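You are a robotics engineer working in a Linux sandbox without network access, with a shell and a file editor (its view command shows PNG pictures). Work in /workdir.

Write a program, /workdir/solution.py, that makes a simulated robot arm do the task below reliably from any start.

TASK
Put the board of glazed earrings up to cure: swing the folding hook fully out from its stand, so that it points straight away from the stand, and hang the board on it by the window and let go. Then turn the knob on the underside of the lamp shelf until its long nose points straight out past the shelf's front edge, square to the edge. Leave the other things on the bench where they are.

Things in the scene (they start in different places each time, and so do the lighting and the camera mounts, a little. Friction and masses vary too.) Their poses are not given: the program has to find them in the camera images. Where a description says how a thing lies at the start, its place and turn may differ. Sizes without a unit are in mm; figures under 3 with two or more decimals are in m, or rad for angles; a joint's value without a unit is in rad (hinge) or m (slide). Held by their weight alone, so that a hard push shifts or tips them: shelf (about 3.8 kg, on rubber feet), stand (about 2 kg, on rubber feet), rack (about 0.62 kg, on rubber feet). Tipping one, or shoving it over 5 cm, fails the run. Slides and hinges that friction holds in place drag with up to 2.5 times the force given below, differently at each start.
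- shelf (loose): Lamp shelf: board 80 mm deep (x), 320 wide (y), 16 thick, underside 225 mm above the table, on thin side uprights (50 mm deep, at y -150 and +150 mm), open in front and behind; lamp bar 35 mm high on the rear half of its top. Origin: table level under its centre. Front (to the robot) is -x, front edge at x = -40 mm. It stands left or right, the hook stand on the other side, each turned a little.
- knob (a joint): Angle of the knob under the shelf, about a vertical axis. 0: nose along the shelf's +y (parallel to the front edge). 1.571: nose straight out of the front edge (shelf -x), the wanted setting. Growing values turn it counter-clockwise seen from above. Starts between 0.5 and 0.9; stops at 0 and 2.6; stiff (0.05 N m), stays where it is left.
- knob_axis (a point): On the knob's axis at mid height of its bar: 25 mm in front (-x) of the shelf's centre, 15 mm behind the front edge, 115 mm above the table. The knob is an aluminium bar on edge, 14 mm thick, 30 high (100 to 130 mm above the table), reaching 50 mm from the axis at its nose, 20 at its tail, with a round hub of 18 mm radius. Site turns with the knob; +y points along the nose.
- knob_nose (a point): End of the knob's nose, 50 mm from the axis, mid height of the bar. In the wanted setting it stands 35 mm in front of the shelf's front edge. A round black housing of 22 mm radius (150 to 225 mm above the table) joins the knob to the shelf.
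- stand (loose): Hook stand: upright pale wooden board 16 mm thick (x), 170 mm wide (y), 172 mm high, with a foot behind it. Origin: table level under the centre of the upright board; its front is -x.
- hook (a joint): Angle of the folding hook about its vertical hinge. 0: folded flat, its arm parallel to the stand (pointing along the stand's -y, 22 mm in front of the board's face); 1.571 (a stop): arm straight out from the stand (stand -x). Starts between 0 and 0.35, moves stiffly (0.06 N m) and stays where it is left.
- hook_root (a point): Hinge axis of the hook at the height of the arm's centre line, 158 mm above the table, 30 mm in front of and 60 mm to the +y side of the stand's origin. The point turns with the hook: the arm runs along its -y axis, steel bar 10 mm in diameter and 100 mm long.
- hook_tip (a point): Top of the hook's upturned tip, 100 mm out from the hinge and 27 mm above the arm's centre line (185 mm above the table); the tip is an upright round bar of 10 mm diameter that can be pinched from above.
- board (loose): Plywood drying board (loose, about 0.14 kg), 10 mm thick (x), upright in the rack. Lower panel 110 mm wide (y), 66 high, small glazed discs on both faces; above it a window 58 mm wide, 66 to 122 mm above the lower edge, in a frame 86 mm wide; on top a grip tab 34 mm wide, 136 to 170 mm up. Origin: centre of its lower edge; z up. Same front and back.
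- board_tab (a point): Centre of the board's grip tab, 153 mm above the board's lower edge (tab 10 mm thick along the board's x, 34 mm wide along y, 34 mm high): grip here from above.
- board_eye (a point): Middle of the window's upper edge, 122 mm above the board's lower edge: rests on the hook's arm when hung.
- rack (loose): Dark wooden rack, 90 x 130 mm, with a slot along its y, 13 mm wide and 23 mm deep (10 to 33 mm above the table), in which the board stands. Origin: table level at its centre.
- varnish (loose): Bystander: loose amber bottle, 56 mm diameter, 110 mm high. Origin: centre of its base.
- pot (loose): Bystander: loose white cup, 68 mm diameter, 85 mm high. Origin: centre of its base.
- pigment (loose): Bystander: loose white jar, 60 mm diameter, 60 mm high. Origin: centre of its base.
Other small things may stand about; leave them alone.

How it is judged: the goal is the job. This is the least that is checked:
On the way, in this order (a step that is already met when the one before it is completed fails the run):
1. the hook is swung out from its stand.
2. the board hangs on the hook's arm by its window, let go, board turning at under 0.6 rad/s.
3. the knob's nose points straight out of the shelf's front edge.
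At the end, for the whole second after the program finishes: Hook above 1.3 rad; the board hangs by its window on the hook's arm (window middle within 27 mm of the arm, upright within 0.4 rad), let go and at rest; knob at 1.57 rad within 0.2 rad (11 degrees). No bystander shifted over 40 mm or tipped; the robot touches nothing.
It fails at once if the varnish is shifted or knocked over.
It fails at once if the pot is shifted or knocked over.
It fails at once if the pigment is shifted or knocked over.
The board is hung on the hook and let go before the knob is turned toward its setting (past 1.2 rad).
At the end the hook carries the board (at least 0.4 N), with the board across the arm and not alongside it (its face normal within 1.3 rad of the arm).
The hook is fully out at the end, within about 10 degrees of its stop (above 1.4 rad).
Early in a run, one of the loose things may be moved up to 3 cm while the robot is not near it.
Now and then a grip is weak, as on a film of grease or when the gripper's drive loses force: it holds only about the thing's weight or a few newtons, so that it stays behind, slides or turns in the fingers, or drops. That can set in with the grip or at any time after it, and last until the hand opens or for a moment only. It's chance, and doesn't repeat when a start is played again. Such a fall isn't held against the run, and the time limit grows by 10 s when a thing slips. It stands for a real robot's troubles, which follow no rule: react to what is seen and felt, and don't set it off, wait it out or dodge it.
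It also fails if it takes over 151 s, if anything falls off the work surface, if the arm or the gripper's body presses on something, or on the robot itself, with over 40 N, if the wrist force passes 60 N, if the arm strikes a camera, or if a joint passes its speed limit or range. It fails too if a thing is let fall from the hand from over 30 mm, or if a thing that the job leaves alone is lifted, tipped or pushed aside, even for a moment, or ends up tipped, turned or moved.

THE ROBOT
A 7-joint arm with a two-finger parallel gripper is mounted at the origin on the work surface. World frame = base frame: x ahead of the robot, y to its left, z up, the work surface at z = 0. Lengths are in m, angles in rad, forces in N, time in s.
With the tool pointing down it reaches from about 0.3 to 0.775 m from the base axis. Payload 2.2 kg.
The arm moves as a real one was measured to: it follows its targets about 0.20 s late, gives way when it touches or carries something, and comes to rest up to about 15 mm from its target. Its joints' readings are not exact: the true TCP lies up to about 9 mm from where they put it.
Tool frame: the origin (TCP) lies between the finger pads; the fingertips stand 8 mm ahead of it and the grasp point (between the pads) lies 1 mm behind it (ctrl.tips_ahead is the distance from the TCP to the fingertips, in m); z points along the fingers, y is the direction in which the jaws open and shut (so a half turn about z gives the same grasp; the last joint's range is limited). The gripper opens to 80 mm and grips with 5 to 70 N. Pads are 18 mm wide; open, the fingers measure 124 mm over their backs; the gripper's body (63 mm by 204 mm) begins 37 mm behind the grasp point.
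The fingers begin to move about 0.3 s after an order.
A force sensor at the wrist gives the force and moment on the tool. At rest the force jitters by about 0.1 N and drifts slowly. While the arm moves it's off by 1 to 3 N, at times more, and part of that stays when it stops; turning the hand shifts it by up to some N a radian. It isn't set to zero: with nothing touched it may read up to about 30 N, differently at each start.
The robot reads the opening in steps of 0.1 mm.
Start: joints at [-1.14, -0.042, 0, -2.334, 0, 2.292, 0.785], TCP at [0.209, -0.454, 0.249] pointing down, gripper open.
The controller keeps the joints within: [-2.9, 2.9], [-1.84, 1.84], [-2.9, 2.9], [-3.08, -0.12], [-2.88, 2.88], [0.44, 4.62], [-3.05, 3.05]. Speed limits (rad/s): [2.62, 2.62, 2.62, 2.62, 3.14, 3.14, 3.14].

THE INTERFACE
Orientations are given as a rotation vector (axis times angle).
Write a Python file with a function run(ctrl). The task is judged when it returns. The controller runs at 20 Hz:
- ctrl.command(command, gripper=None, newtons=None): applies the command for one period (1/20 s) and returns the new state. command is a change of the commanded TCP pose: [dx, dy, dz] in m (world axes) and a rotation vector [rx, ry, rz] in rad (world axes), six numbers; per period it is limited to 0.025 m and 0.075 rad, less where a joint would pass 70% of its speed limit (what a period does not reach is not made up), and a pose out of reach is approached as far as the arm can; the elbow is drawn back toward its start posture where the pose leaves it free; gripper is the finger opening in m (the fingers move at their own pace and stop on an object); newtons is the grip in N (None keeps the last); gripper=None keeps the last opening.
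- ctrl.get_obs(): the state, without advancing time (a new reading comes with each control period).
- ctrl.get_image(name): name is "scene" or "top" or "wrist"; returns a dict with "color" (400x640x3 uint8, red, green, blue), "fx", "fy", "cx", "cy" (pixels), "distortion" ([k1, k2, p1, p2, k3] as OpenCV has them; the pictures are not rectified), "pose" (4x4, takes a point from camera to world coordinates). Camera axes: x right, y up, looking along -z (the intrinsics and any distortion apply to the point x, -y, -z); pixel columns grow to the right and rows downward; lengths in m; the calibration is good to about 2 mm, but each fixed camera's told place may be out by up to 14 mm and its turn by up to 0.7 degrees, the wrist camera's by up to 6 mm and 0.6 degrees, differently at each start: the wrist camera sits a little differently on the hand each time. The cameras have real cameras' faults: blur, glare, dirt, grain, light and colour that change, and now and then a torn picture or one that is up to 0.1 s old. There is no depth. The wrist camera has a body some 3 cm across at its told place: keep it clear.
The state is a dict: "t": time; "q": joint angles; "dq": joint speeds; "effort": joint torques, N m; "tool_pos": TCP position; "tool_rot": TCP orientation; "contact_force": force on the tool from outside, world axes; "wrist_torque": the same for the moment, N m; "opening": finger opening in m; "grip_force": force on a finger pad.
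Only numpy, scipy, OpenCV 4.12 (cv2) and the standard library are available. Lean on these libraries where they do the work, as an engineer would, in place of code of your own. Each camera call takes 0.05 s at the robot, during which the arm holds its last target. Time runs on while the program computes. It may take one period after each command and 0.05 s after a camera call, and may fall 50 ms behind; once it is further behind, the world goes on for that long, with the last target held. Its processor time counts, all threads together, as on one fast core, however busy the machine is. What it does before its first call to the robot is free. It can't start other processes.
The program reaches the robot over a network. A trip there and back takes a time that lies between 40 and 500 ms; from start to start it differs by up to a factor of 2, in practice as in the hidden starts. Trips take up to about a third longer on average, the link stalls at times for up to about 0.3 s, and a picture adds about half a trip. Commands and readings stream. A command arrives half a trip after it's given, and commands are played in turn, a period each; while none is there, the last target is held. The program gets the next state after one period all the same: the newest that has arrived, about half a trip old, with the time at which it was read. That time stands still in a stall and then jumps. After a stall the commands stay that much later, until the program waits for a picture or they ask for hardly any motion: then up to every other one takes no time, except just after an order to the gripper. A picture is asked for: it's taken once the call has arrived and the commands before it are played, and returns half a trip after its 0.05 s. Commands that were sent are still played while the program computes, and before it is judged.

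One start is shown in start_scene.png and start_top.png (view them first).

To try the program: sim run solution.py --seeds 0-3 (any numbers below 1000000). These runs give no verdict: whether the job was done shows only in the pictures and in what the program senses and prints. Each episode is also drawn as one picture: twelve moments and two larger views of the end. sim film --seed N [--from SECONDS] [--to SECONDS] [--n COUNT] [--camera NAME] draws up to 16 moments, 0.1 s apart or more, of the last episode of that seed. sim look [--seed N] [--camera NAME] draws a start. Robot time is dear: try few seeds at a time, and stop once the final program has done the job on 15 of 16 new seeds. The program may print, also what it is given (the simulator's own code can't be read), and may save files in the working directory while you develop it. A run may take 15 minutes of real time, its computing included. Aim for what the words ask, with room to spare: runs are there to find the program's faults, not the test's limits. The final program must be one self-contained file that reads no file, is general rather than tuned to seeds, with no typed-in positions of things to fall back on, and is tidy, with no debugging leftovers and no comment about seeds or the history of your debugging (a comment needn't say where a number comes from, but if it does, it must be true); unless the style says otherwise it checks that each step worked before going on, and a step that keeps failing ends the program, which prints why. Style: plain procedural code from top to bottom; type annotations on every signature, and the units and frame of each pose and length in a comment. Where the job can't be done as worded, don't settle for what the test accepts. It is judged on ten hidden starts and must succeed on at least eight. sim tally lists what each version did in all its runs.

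View /workdir/start_scene.png

View /workdir/start_top.png

```bash
cd /workdir; ls -la; sim --help; sim run --help; sim film --help; sim look --help; nproc; python3 -V; python3 -c "import scipy, numpy; print(scipy.__version__, numpy.__version__)"
```

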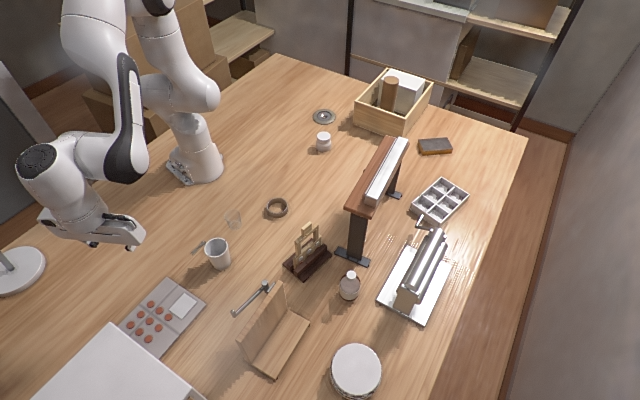

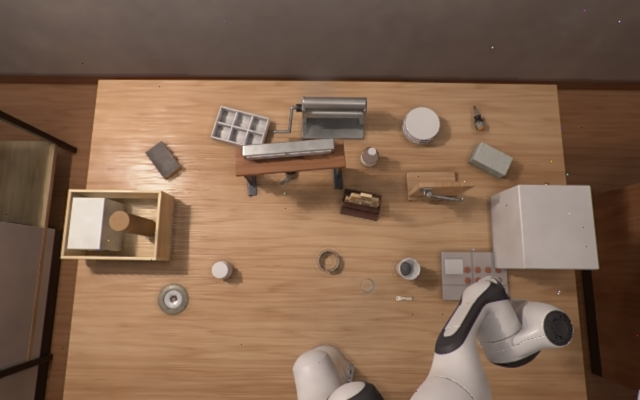

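```text
total 600
drwxr-xr-x  3 agent agent   4096 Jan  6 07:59 .
drwxr-xr-x 23 root  root    4096 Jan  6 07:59 ..
drwxr-xr-x  2 agent agent   4096 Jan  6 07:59 pics
-rw-r--r--  1 agent agent 362615 Jan  1  1970 start_scene.png
-rw-r--r--  1 agent agent 236367 Jan  1  1970 start_top.png
usage: sim [-h] {run,look,film,tally} ...

positional arguments:
  {run,look,film,tally}

options:
  -h, --help            show this help message and exit
usage: sim run [-h] [--seeds SEEDS] [--film] program

positional arguments:
  program

options:
  -h, --help     show this help message and exit
  --seeds SEEDS
  --film
usage: sim film [-h] [--seed SEED] [--from START] [--to STOP] [--n N]
                [--camera CAMERA]

options:
  -h, --help       show this help message and exit
  --seed SEED
  --from START
  --to STOP
  --n N
  --camera CAMERA
usage: sim look [-h] [--seed SEED] [--camera CAMERA]

options:
  -h, --help       show this help message and exit
  --seed SEED
  --camera CAMERA
4
Python 3.13.15
1.16.1 2.3.5
```

```bash
cd /workdir; for s in 1 2 3 4; do sim look --seed $s; done; sim look --seed 1 --camera wrist; ls pics; sim tally
```

```text
picture: /workdir/pics/look_1.png
picture: /workdir/pics/look_2.png
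picture: /workdir/pics/look_3.png
picture: /workdir/pics/look_4.png
picture: /workdir/pics/look_5.png
look_1.png
look_2.png
look_3.png
look_4.png
look_5.png
no runs yet
```

View /workdir/pics/look_1.png

View /workdir/pics/look_2.png

View /workdir/pics/look_3.png

View /workdir/pics/look_5.png

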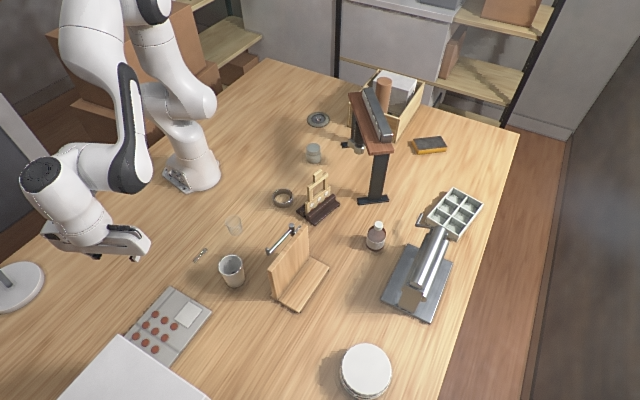

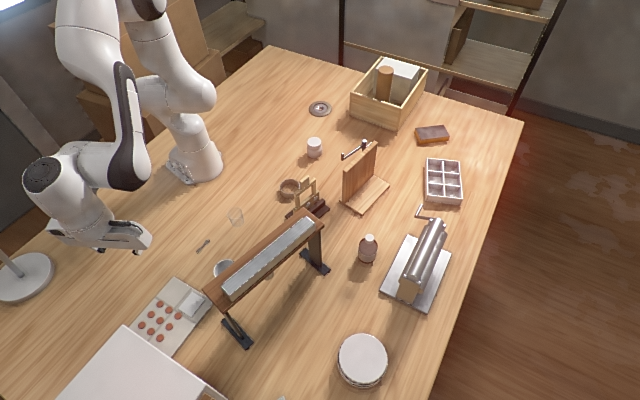

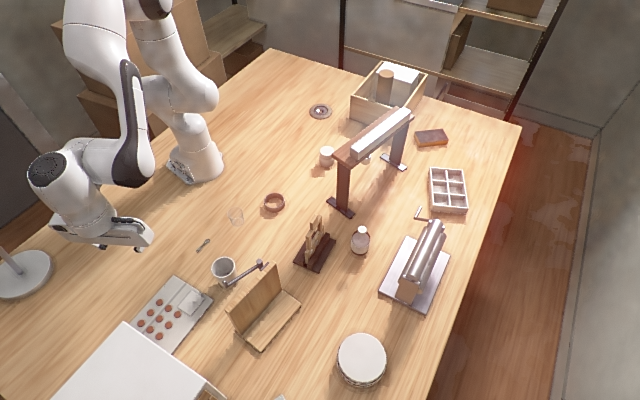

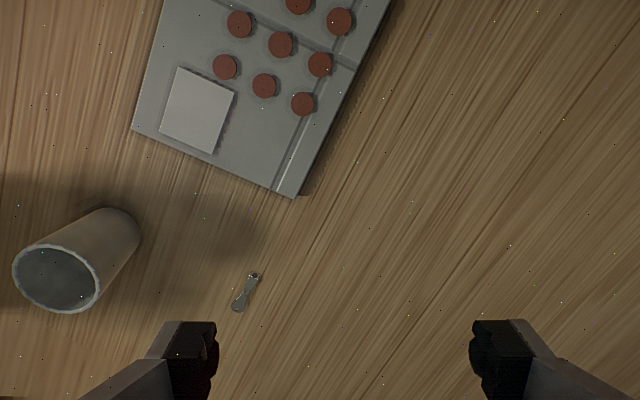

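```bash
mkdir -p /workdir/dev /workdir/data; cd /workdir; cat > dev/probe1.py <<'E'
import numpy as np, pickle, time
from scipy.spatial.transform import Rotation as R
def run(ctrl):
    np.set_printoptions(precision=4,suppress=True)
    o=ctrl.get_obs(); print(o, ctrl.tips_ahead, [a for a in dir(ctrl) if a[0]!='_'])
    out=[];log=[]
    def snap(n):
        im=ctrl.get_image(n); ob=ctrl.get_obs(); out.append((n,im,ob)); return im,ob
    for n in('scene','top','wrist'):
        im,ob=snap(n); print(n,{k:v for k,v in im.items() if k!='color'},ob['t'])
    T=np.eye(4);T[:3,:3]=R.from_rotvec(ob['tool_rot']).as_matrix();T[:3,3]=ob['tool_pos']
    print(T,np.linalg.inv(T)@im['pose'])
    p=np.array(o['tool_pos']);r=R.from_rotvec(o['tool_rot'])
    def go(P,Q,dur):
        nonlocal p,r
        n=int(dur*20);d=np.array(P)-p;w=(Q*r.inv()).as_rotvec()
        s=np.linspace(0,1,n+1);s=np.diff(3*s**2-2*s**3)
        for k,a in enumerate(list(s)+[0]*20):
            ob=ctrl.command(np.r_[d*a,w*a]);p=p+d*a;r=R.from_rotvec(w*a)*r;log.append((p,r.as_rotvec(),ob))
        print(ob['t'],ob['tool_pos']-p,(R.from_rotvec(ob['tool_rot'])*r.inv()).as_rotvec(),ob['contact_force'],ob['q'])
    D=R.from_euler('x',np.pi)
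    go(p+[0,0,.15],r,1)
    for P,yaw,tilt in [((.42,-.2,.40),0,0),((.42,0,.40),0,0),((.42,.2,.40),0,0),((.33,.2,.36),0,.5),((.33,0,.36),0,.5),((.33,-.2,.36),0,.5)]:
        go(P,R.from_euler('z',yaw)*R.from_euler('y',-tilt)*D,2); snap('wrist')
    pickle.dump((out,log),open('/workdir/data/p1_%d.pkl'%int(time.time()*10),'wb'))
E
sim run dev/probe1.py --seeds 1; ls data pics
```

```text
seed 1: ran (25.97 s)
  peaks (forces smoothed over 0.04 s; joint_speed as a share of its limit): {'wrist_N': 1.23, 'joint_speed': 0.19}
  printed:
    {'t': 0.0, 'q': array([-1.1401, -0.0422,  0.0003, -2.3338,  0.    ,  2.2923,  0.7854]), 'dq': array([-0.0026,  0.0002,  0.0032,  0.003 ,  0.0019,  0.0019,  0.0013]), 'effort': array([ -0.0287, -26.6296,  -0.0532,  20.6417,   0.4794,   2.2359,
             0.0092]), 'tool_pos': array([ 0.2089, -0.4544,  0.2496]), 'tool_rot': array([ 2.6448, -1.6949,  0.0008]), 'contact_force': array([ 1.4468, -9.3926, -4.2386]), 'wrist_torque': array([ 0.0204, -0.0039,  0.0019]), 'grip_force': 0.0, 'opening': 0.08046} 0.008 ['MotionError', 'command', 'get_image', 'get_obs', 'tips_ahead']
    scene {'fx': 363.0833333333333, 'fy': 362.6333333333334, 'cx': 323.55, 'cy': 200.54166666666666, 'distortion': array([-0.0547,  0.0589, -0.0007,  0.0007, -0.0194]), 'pose': array([[ 0.8745, -0.3745,  0.3083,  0.8517],
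           [ 0.485 ,  0.6631, -0.5702, -0.6042],
           [ 0.0091,  0.6481,  0.7615,  0.9671],
           [ 0.    ,  0.    ,  0.    ,  1.    ]])} 0.3667
    top {'fx': 390.11, 'fy': 389.63, 'cx': 318.37, 'cy': 201.48, 'distortion': array([-0.0535,  0.0622,  0.    ,  0.0009, -0.0204]), 'pose': array([[-0.0197,  0.9864, -0.1632,  0.308 ],
           [-0.9998, -0.0209, -0.0062,  0.0253],
           [-0.0095,  0.1631,  0.9866,  1.3306],
           [ 0.    ,  0.    ,  0.    ,  1.    ]])} 0.8833
    wrist {'fx': 363.56666666666666, 'fy': 364.07777777777784, 'cx': 319.5, 'cy': 199.5, 'distortion': array([-0.0368,  0.055 ,  0.    ,  0.    ,  0.    ]), 'pose': array([[-0.9086,  0.3886,  0.1533,  0.2528],
           [-0.4178, -0.8451, -0.3336, -0.5221],
           [-0.0001, -0.3671,  0.9302,  0.3337],
           [ 0.    ,  0.    ,  0.    ,  1.    ]])} 1.3917
    [[ 0.4178 -0.9086  0.0003  0.2089]
     [-0.9086 -0.4178 -0.0006 -0.4544]
     [ 0.0006  0.     -1.      0.2496]
     [ 0.      0.      0.      1.    ]] [[ 0.      0.9299  0.3677  0.0799]
     [ 1.     -0.0001  0.0001 -0.0116]
     [ 0.0002  0.3677 -0.9299 -0.0841]
     [ 0.      0.      0.      1.    ]]
    3.3833 [-0.0001  0.0002 -0.0038] [-0.0075 -0.0034  0.    ] [ 1.4337 -9.172  -4.2888] [-1.1401 -0.1913  0.0003 -2.1085 -0.      1.926   0.7854]
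    6.3833 [-0.0053  0.0014 -0.0032] [-0.0162  0.0107 -0.0125] [ 1.3736 -7.9214 -4.4276] [-0.6327 -0.3127  0.1736 -2.22    0.036   1.9091  0.3184]
    9.9167 [ 0.0065 -0.0016 -0.002 ] [-0.0034  0.0015  0.0146] [ 1.5957 -8.1067 -4.3373] [-0.2216 -0.4212  0.1908 -2.3125  0.0782  1.8958  0.6985]
    13.425 [-0.0063 -0.0034 -0.0032] [0.0027 0.0142 0.0105] [ 2.1914 -8.3039 -4.3472] [ 0.2003 -0.3152  0.2149 -2.2172  0.0782  1.8958  1.154 ]
    16.95 [ 0.0019  0.0007 -0.0023] [-0.013   0.0294  0.0039] [ 1.181  -8.1027 -3.5736] [ 0.3742 -0.7566  0.2518 -2.79   -0.1432  2.4351  1.4623]
    20.475 [ 0.0045  0.0056 -0.0009] [ 0.0129  0.0105 -0.0077] [ 1.4012 -7.9677 -4.001 ] [ 0.2243 -1.0568 -0.2296 -2.9663 -0.3264  2.3944  1.0434]
    23.9917 [-0.0031  0.0046 -0.0024] [0.0013 0.011  0.001 ] [ 1.6693 -7.621  -3.8645] [-0.0476 -0.9045 -0.5915 -2.8148 -0.3181  2.4251  0.4384]
seed 1 drawn, picture: /workdir/pics/film_1_1.png
1 run
data:
p1_17992225015.pkl

pics:
film_1_1.png
look_1.png
look_2.png
look_3.png
look_4.png
look_5.png
```

```bash
cd /workdir; cat > dev/v.py <<'E'
import pickle,sys,cv2,numpy as np
def mont(ims,f,c=2):
    ims=list(ims)
    while len(ims)%c: ims.append(ims[0]*0)
    cv2.imwrite(f,np.vstack([np.hstack(ims[i:i+c]) for i in range(0,len(ims),c)])[:,:,::-1])
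E
python3 -c "
import sys;sys.path.insert(0,'dev')
from v import *
import glob
out,log=pickle.load(open(glob.glob('data/p1*')[0],'rb'))
mont([o[1]['color'] for o in out[:2]+out[3:]],'pics/m.png')
np.set_printoptions(precision=4,suppress=True)
for p,r,o in log[40:104:2]: print(round(o['t'],2),p,o['tool_pos']-p,o['contact_force'])
"
```

View /workdir/pics/m.png

```text
3.43 [ 0.2093 -0.454   0.3996] [-0.0005 -0.0003 -0.0038] [ 1.259  -9.1095 -4.2219]
3.54 [ 0.2123 -0.4504  0.3996] [-0.0035 -0.0039 -0.0038] [ 1.3121 -9.1275 -4.377 ]
3.64 [ 0.218  -0.4435  0.3996] [-0.0092 -0.0107 -0.0038] [ 1.5645 -9.029  -4.2846]
3.74 [ 0.2261 -0.4338  0.3996] [-0.0172 -0.0205 -0.0039] [ 1.4521 -9.051  -4.1821]
3.84 [ 0.2362 -0.4216  0.3996] [-0.0273 -0.0326 -0.0039] [ 1.2881 -9.1441 -4.2366]
3.92 [ 0.2481 -0.4073  0.3997] [-0.0386 -0.0466 -0.0039] [ 0.7608 -9.4097 -4.6463]
4.04 [ 0.2613 -0.3913  0.3997] [-0.0485 -0.0605 -0.0042] [ 0.767  -8.7477 -4.3543]
4.14 [ 0.2757 -0.3739  0.3997] [-0.0563 -0.0739 -0.0043] [ 1.5632 -9.0455 -3.7143]
4.24 [ 0.2909 -0.3556  0.3997] [-0.0617 -0.0853 -0.0042] [  1.3153 -10.1838  -4.8076]
4.34 [ 0.3066 -0.3368  0.3998] [-0.0656 -0.0938 -0.0041] [  1.848  -10.1933  -3.3323]
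4.44 [ 0.3224 -0.3177  0.3998] [-0.0684 -0.0994 -0.0039] [  1.2504 -10.1404  -3.3248]
4.54 [ 0.338  -0.2988  0.3998] [-0.0701 -0.1024 -0.0035] [ 3.0586 -9.3644 -2.7623]
4.64 [ 0.3532 -0.2805  0.3999] [-0.0706 -0.1031 -0.0031] [ 3.6375 -9.7157 -3.9536]
4.73 [ 0.3676 -0.2632  0.3999] [-0.0708 -0.1031 -0.0028] [ 2.7045 -8.9236 -2.6322]
4.84 [ 0.3809 -0.2471  0.3999] [-0.067  -0.0977 -0.0025] [ 2.5581 -8.1285 -4.1846]
4.94 [ 0.3928 -0.2328  0.3999] [-0.0631 -0.092  -0.0024] [ 1.6444 -9.1848 -3.7023]
5.04 [ 0.4029 -0.2206  0.4   ] [-0.0579 -0.0845 -0.0023] [ 0.7307 -8.3808 -4.0439]
5.13 [ 0.4109 -0.2109  0.4   ] [-0.0524 -0.0766 -0.0023] [ 2.9798 -8.4172 -3.8118]
5.23 [ 0.4166 -0.2041  0.4   ] [-0.0443 -0.0653 -0.0024] [ 3.0708 -6.5089 -5.1208]
5.34 [ 0.4196 -0.2005  0.4   ] [-0.0345 -0.0504 -0.0027] [ 1.2825 -9.3281 -4.4206]
5.44 [ 0.42 -0.2   0.4 ] [-0.0252 -0.0354 -0.003 ] [ 2.8554 -7.9021 -4.8634]
5.54 [ 0.42 -0.2   0.4 ] [-0.0176 -0.0221 -0.0031] [ 3.5038 -8.0512 -3.3341]
5.63 [ 0.42 -0.2   0.4 ] [-0.0123 -0.0123 -0.0032] [ 2.8594 -6.7268 -4.0912]
5.74 [ 0.42 -0.2   0.4 ] [-0.0081 -0.0041 -0.0032] [ 1.9001 -6.9986 -4.3274]
5.83 [ 0.42 -0.2   0.4 ] [-0.0061 -0.     -0.0032] [ 2.2915 -7.7234 -4.2544]
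5.94 [ 0.42 -0.2   0.4 ] [-0.0052  0.0018 -0.0032] [ 1.746  -7.6261 -4.3025]
6.03 [ 0.42 -0.2   0.4 ] [-0.0052  0.0018 -0.0031] [ 1.6585 -8.214  -3.9526]
6.14 [ 0.42 -0.2   0.4 ] [-0.0054  0.0013 -0.0032] [ 1.7561 -7.8768 -4.277 ]
6.23 [ 0.42 -0.2   0.4 ] [-0.0055  0.0011 -0.0032] [ 1.6372 -7.8376 -4.3601]
6.34 [ 0.42 -0.2   0.4 ] [-0.0054  0.0013 -0.0032] [ 1.3081 -7.8584 -4.4731]
6.97 [ 0.42   -0.1996  0.4   ] [-0.0049  0.002  -0.0031] [ 2.0759 -7.9001 -4.0115]
7.07 [ 0.42   -0.1968  0.4   ] [-0.0049 -0.0008 -0.0032] [ 2.1687 -7.9081 -4.2712]
```

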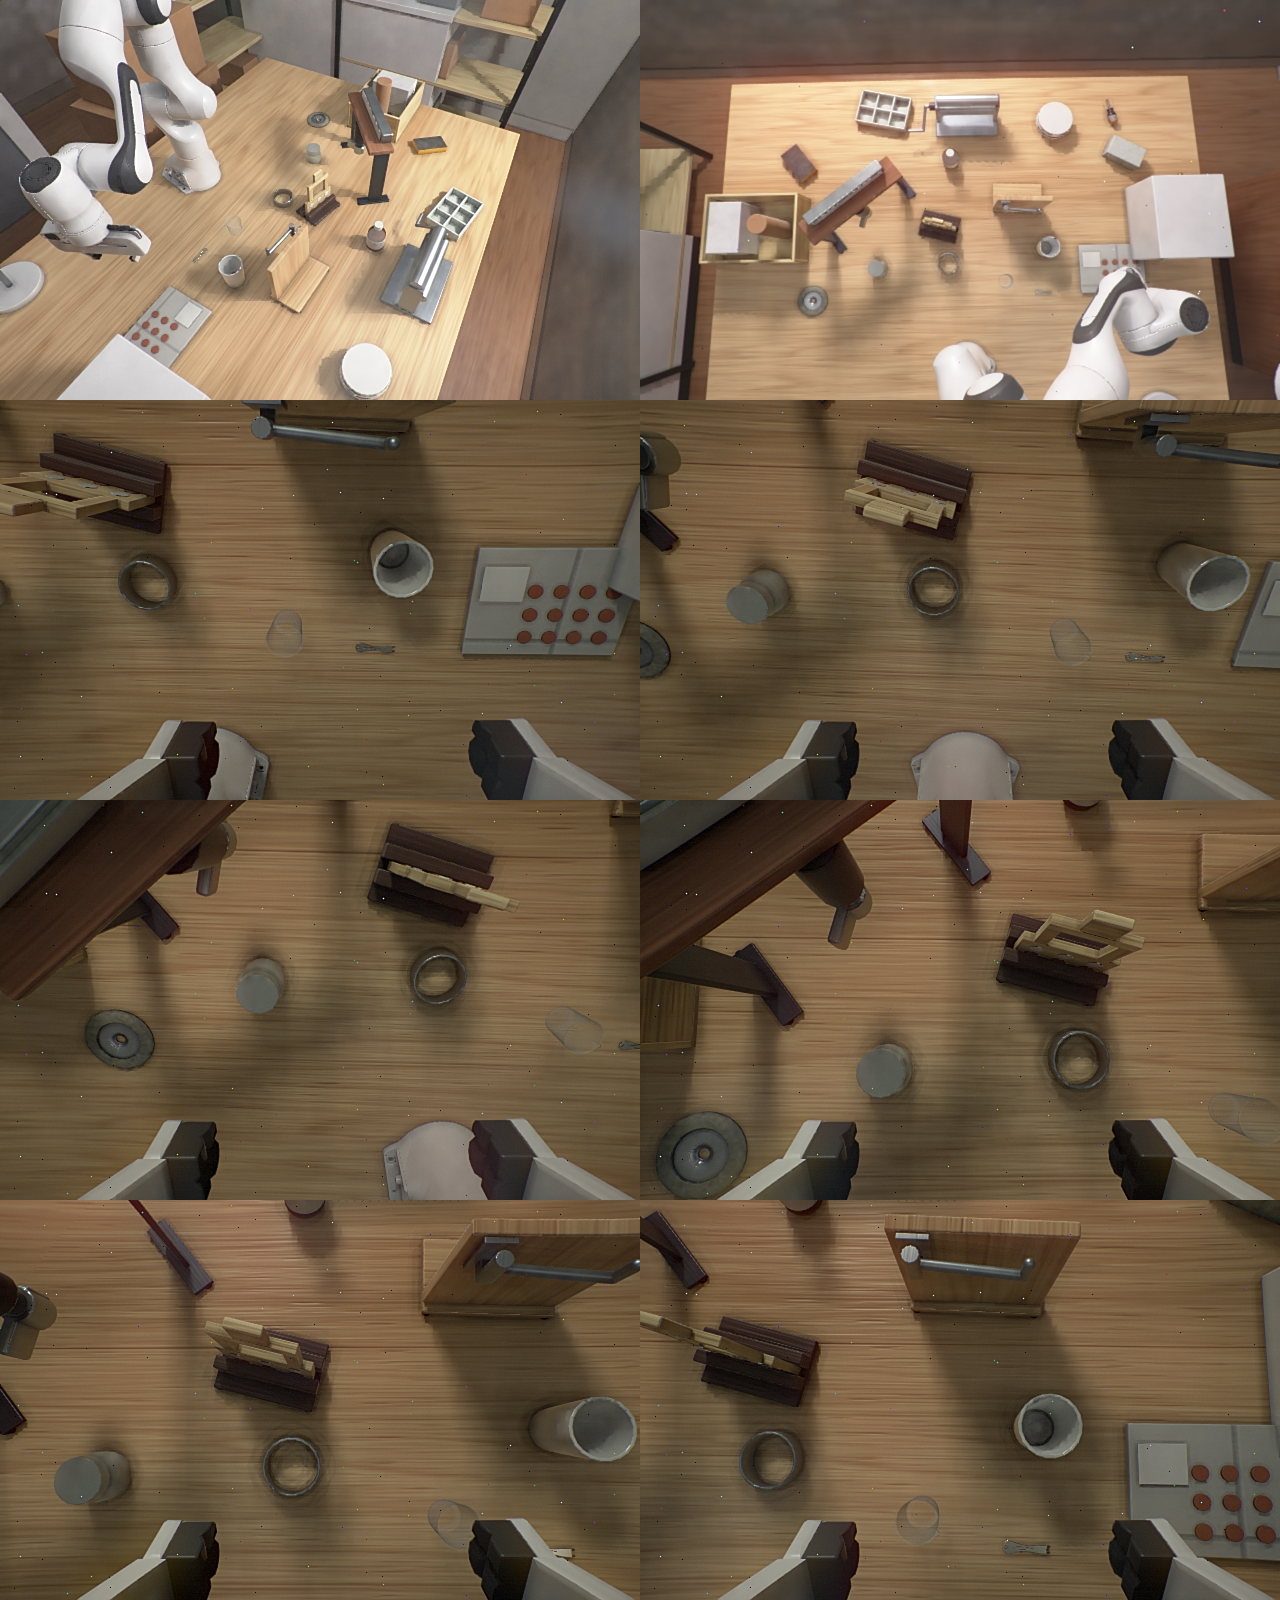

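```bash
cd /workdir; cat > dev/probe2.py <<'E'
import numpy as np, pickle, glob
def run(ctrl):
    out=[(n,ctrl.get_image(n),ctrl.get_obs()) for n in('scene','top','wrist')]
    k=len(glob.glob('/workdir/data/p2_*'))
    import time
    f='/workdir/data/p2_%d.pkl'%time.time_ns()
    pickle.dump(out,open(f,'wb')); print(f,out[-1][2]['t'])
E
sim run dev/probe2.py --seeds 2-13 | grep -v -e peaks -e drawn -e printed
python3 -c "
import sys;sys.path.insert(0,'dev')
from v import *
import glob
D=[pickle.load(open(f,'rb')) for f in sorted(glob.glob('data/p2*'))]
mont([cv2.resize(d[1][1]['color'][70:330,120:560],None,fx=1.4,fy=1.4) for d in D],'pics/m.png',3)
out,log=pickle.load(open(glob.glob('data/p1*')[0],'rb'))
g=lambda i,x,y:cv2.resize((255*(out[i][1]['color'][y:y+220,x:x+260]/255.)**.7).astype('uint8'),None,fx=3,fy=3,interpolation=cv2.INTER_CUBIC)
mont([g(8,220,0),g(7,380,0),g(6,300,30),g(6,30,10)],'pics/m2.png',2)
"
```

View /workdir/pics/m.png

View /workdir/pics/m2.png

```text
seed 2: ran (3.07 s)
    /workdir/data/p2_1799222537340874947.pkl 1.5917
seed 3: ran (3.32 s)
    /workdir/data/p2_1799222537420076752.pkl 1.8167
seed 4: ran (3.24 s)
    /workdir/data/p2_1799222537487071108.pkl 1.75
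seed 5: ran (3.24 s)
    /workdir/data/p2_1799222538506995397.pkl 1.75
seed 6: ran (3.64 s)
    /workdir/data/p2_1799222545212403547.pkl 2.0833
seed 7: ran (3.01 s)
    /workdir/data/p2_1799222544560671126.pkl 1.5333
seed 8: ran (3.09 s)
    /workdir/data/p2_1799222544347492249.pkl 1.6167
seed 9: ran (3.73 s)
    /workdir/data/p2_1799222547077636196.pkl 2.1833
seed 10: ran (3.23 s)
    /workdir/data/p2_1799222551676370802.pkl 1.7417
seed 11: ran (3.13 s)
    /workdir/data/p2_1799222551915563498.pkl 1.6417
seed 12: ran (3.72 s)
    /workdir/data/p2_1799222553199118051.pkl 2.1417
seed 13: ran (3.08 s)
    /workdir/data/p2_1799222554448516017.pkl 1.6
12 run
```

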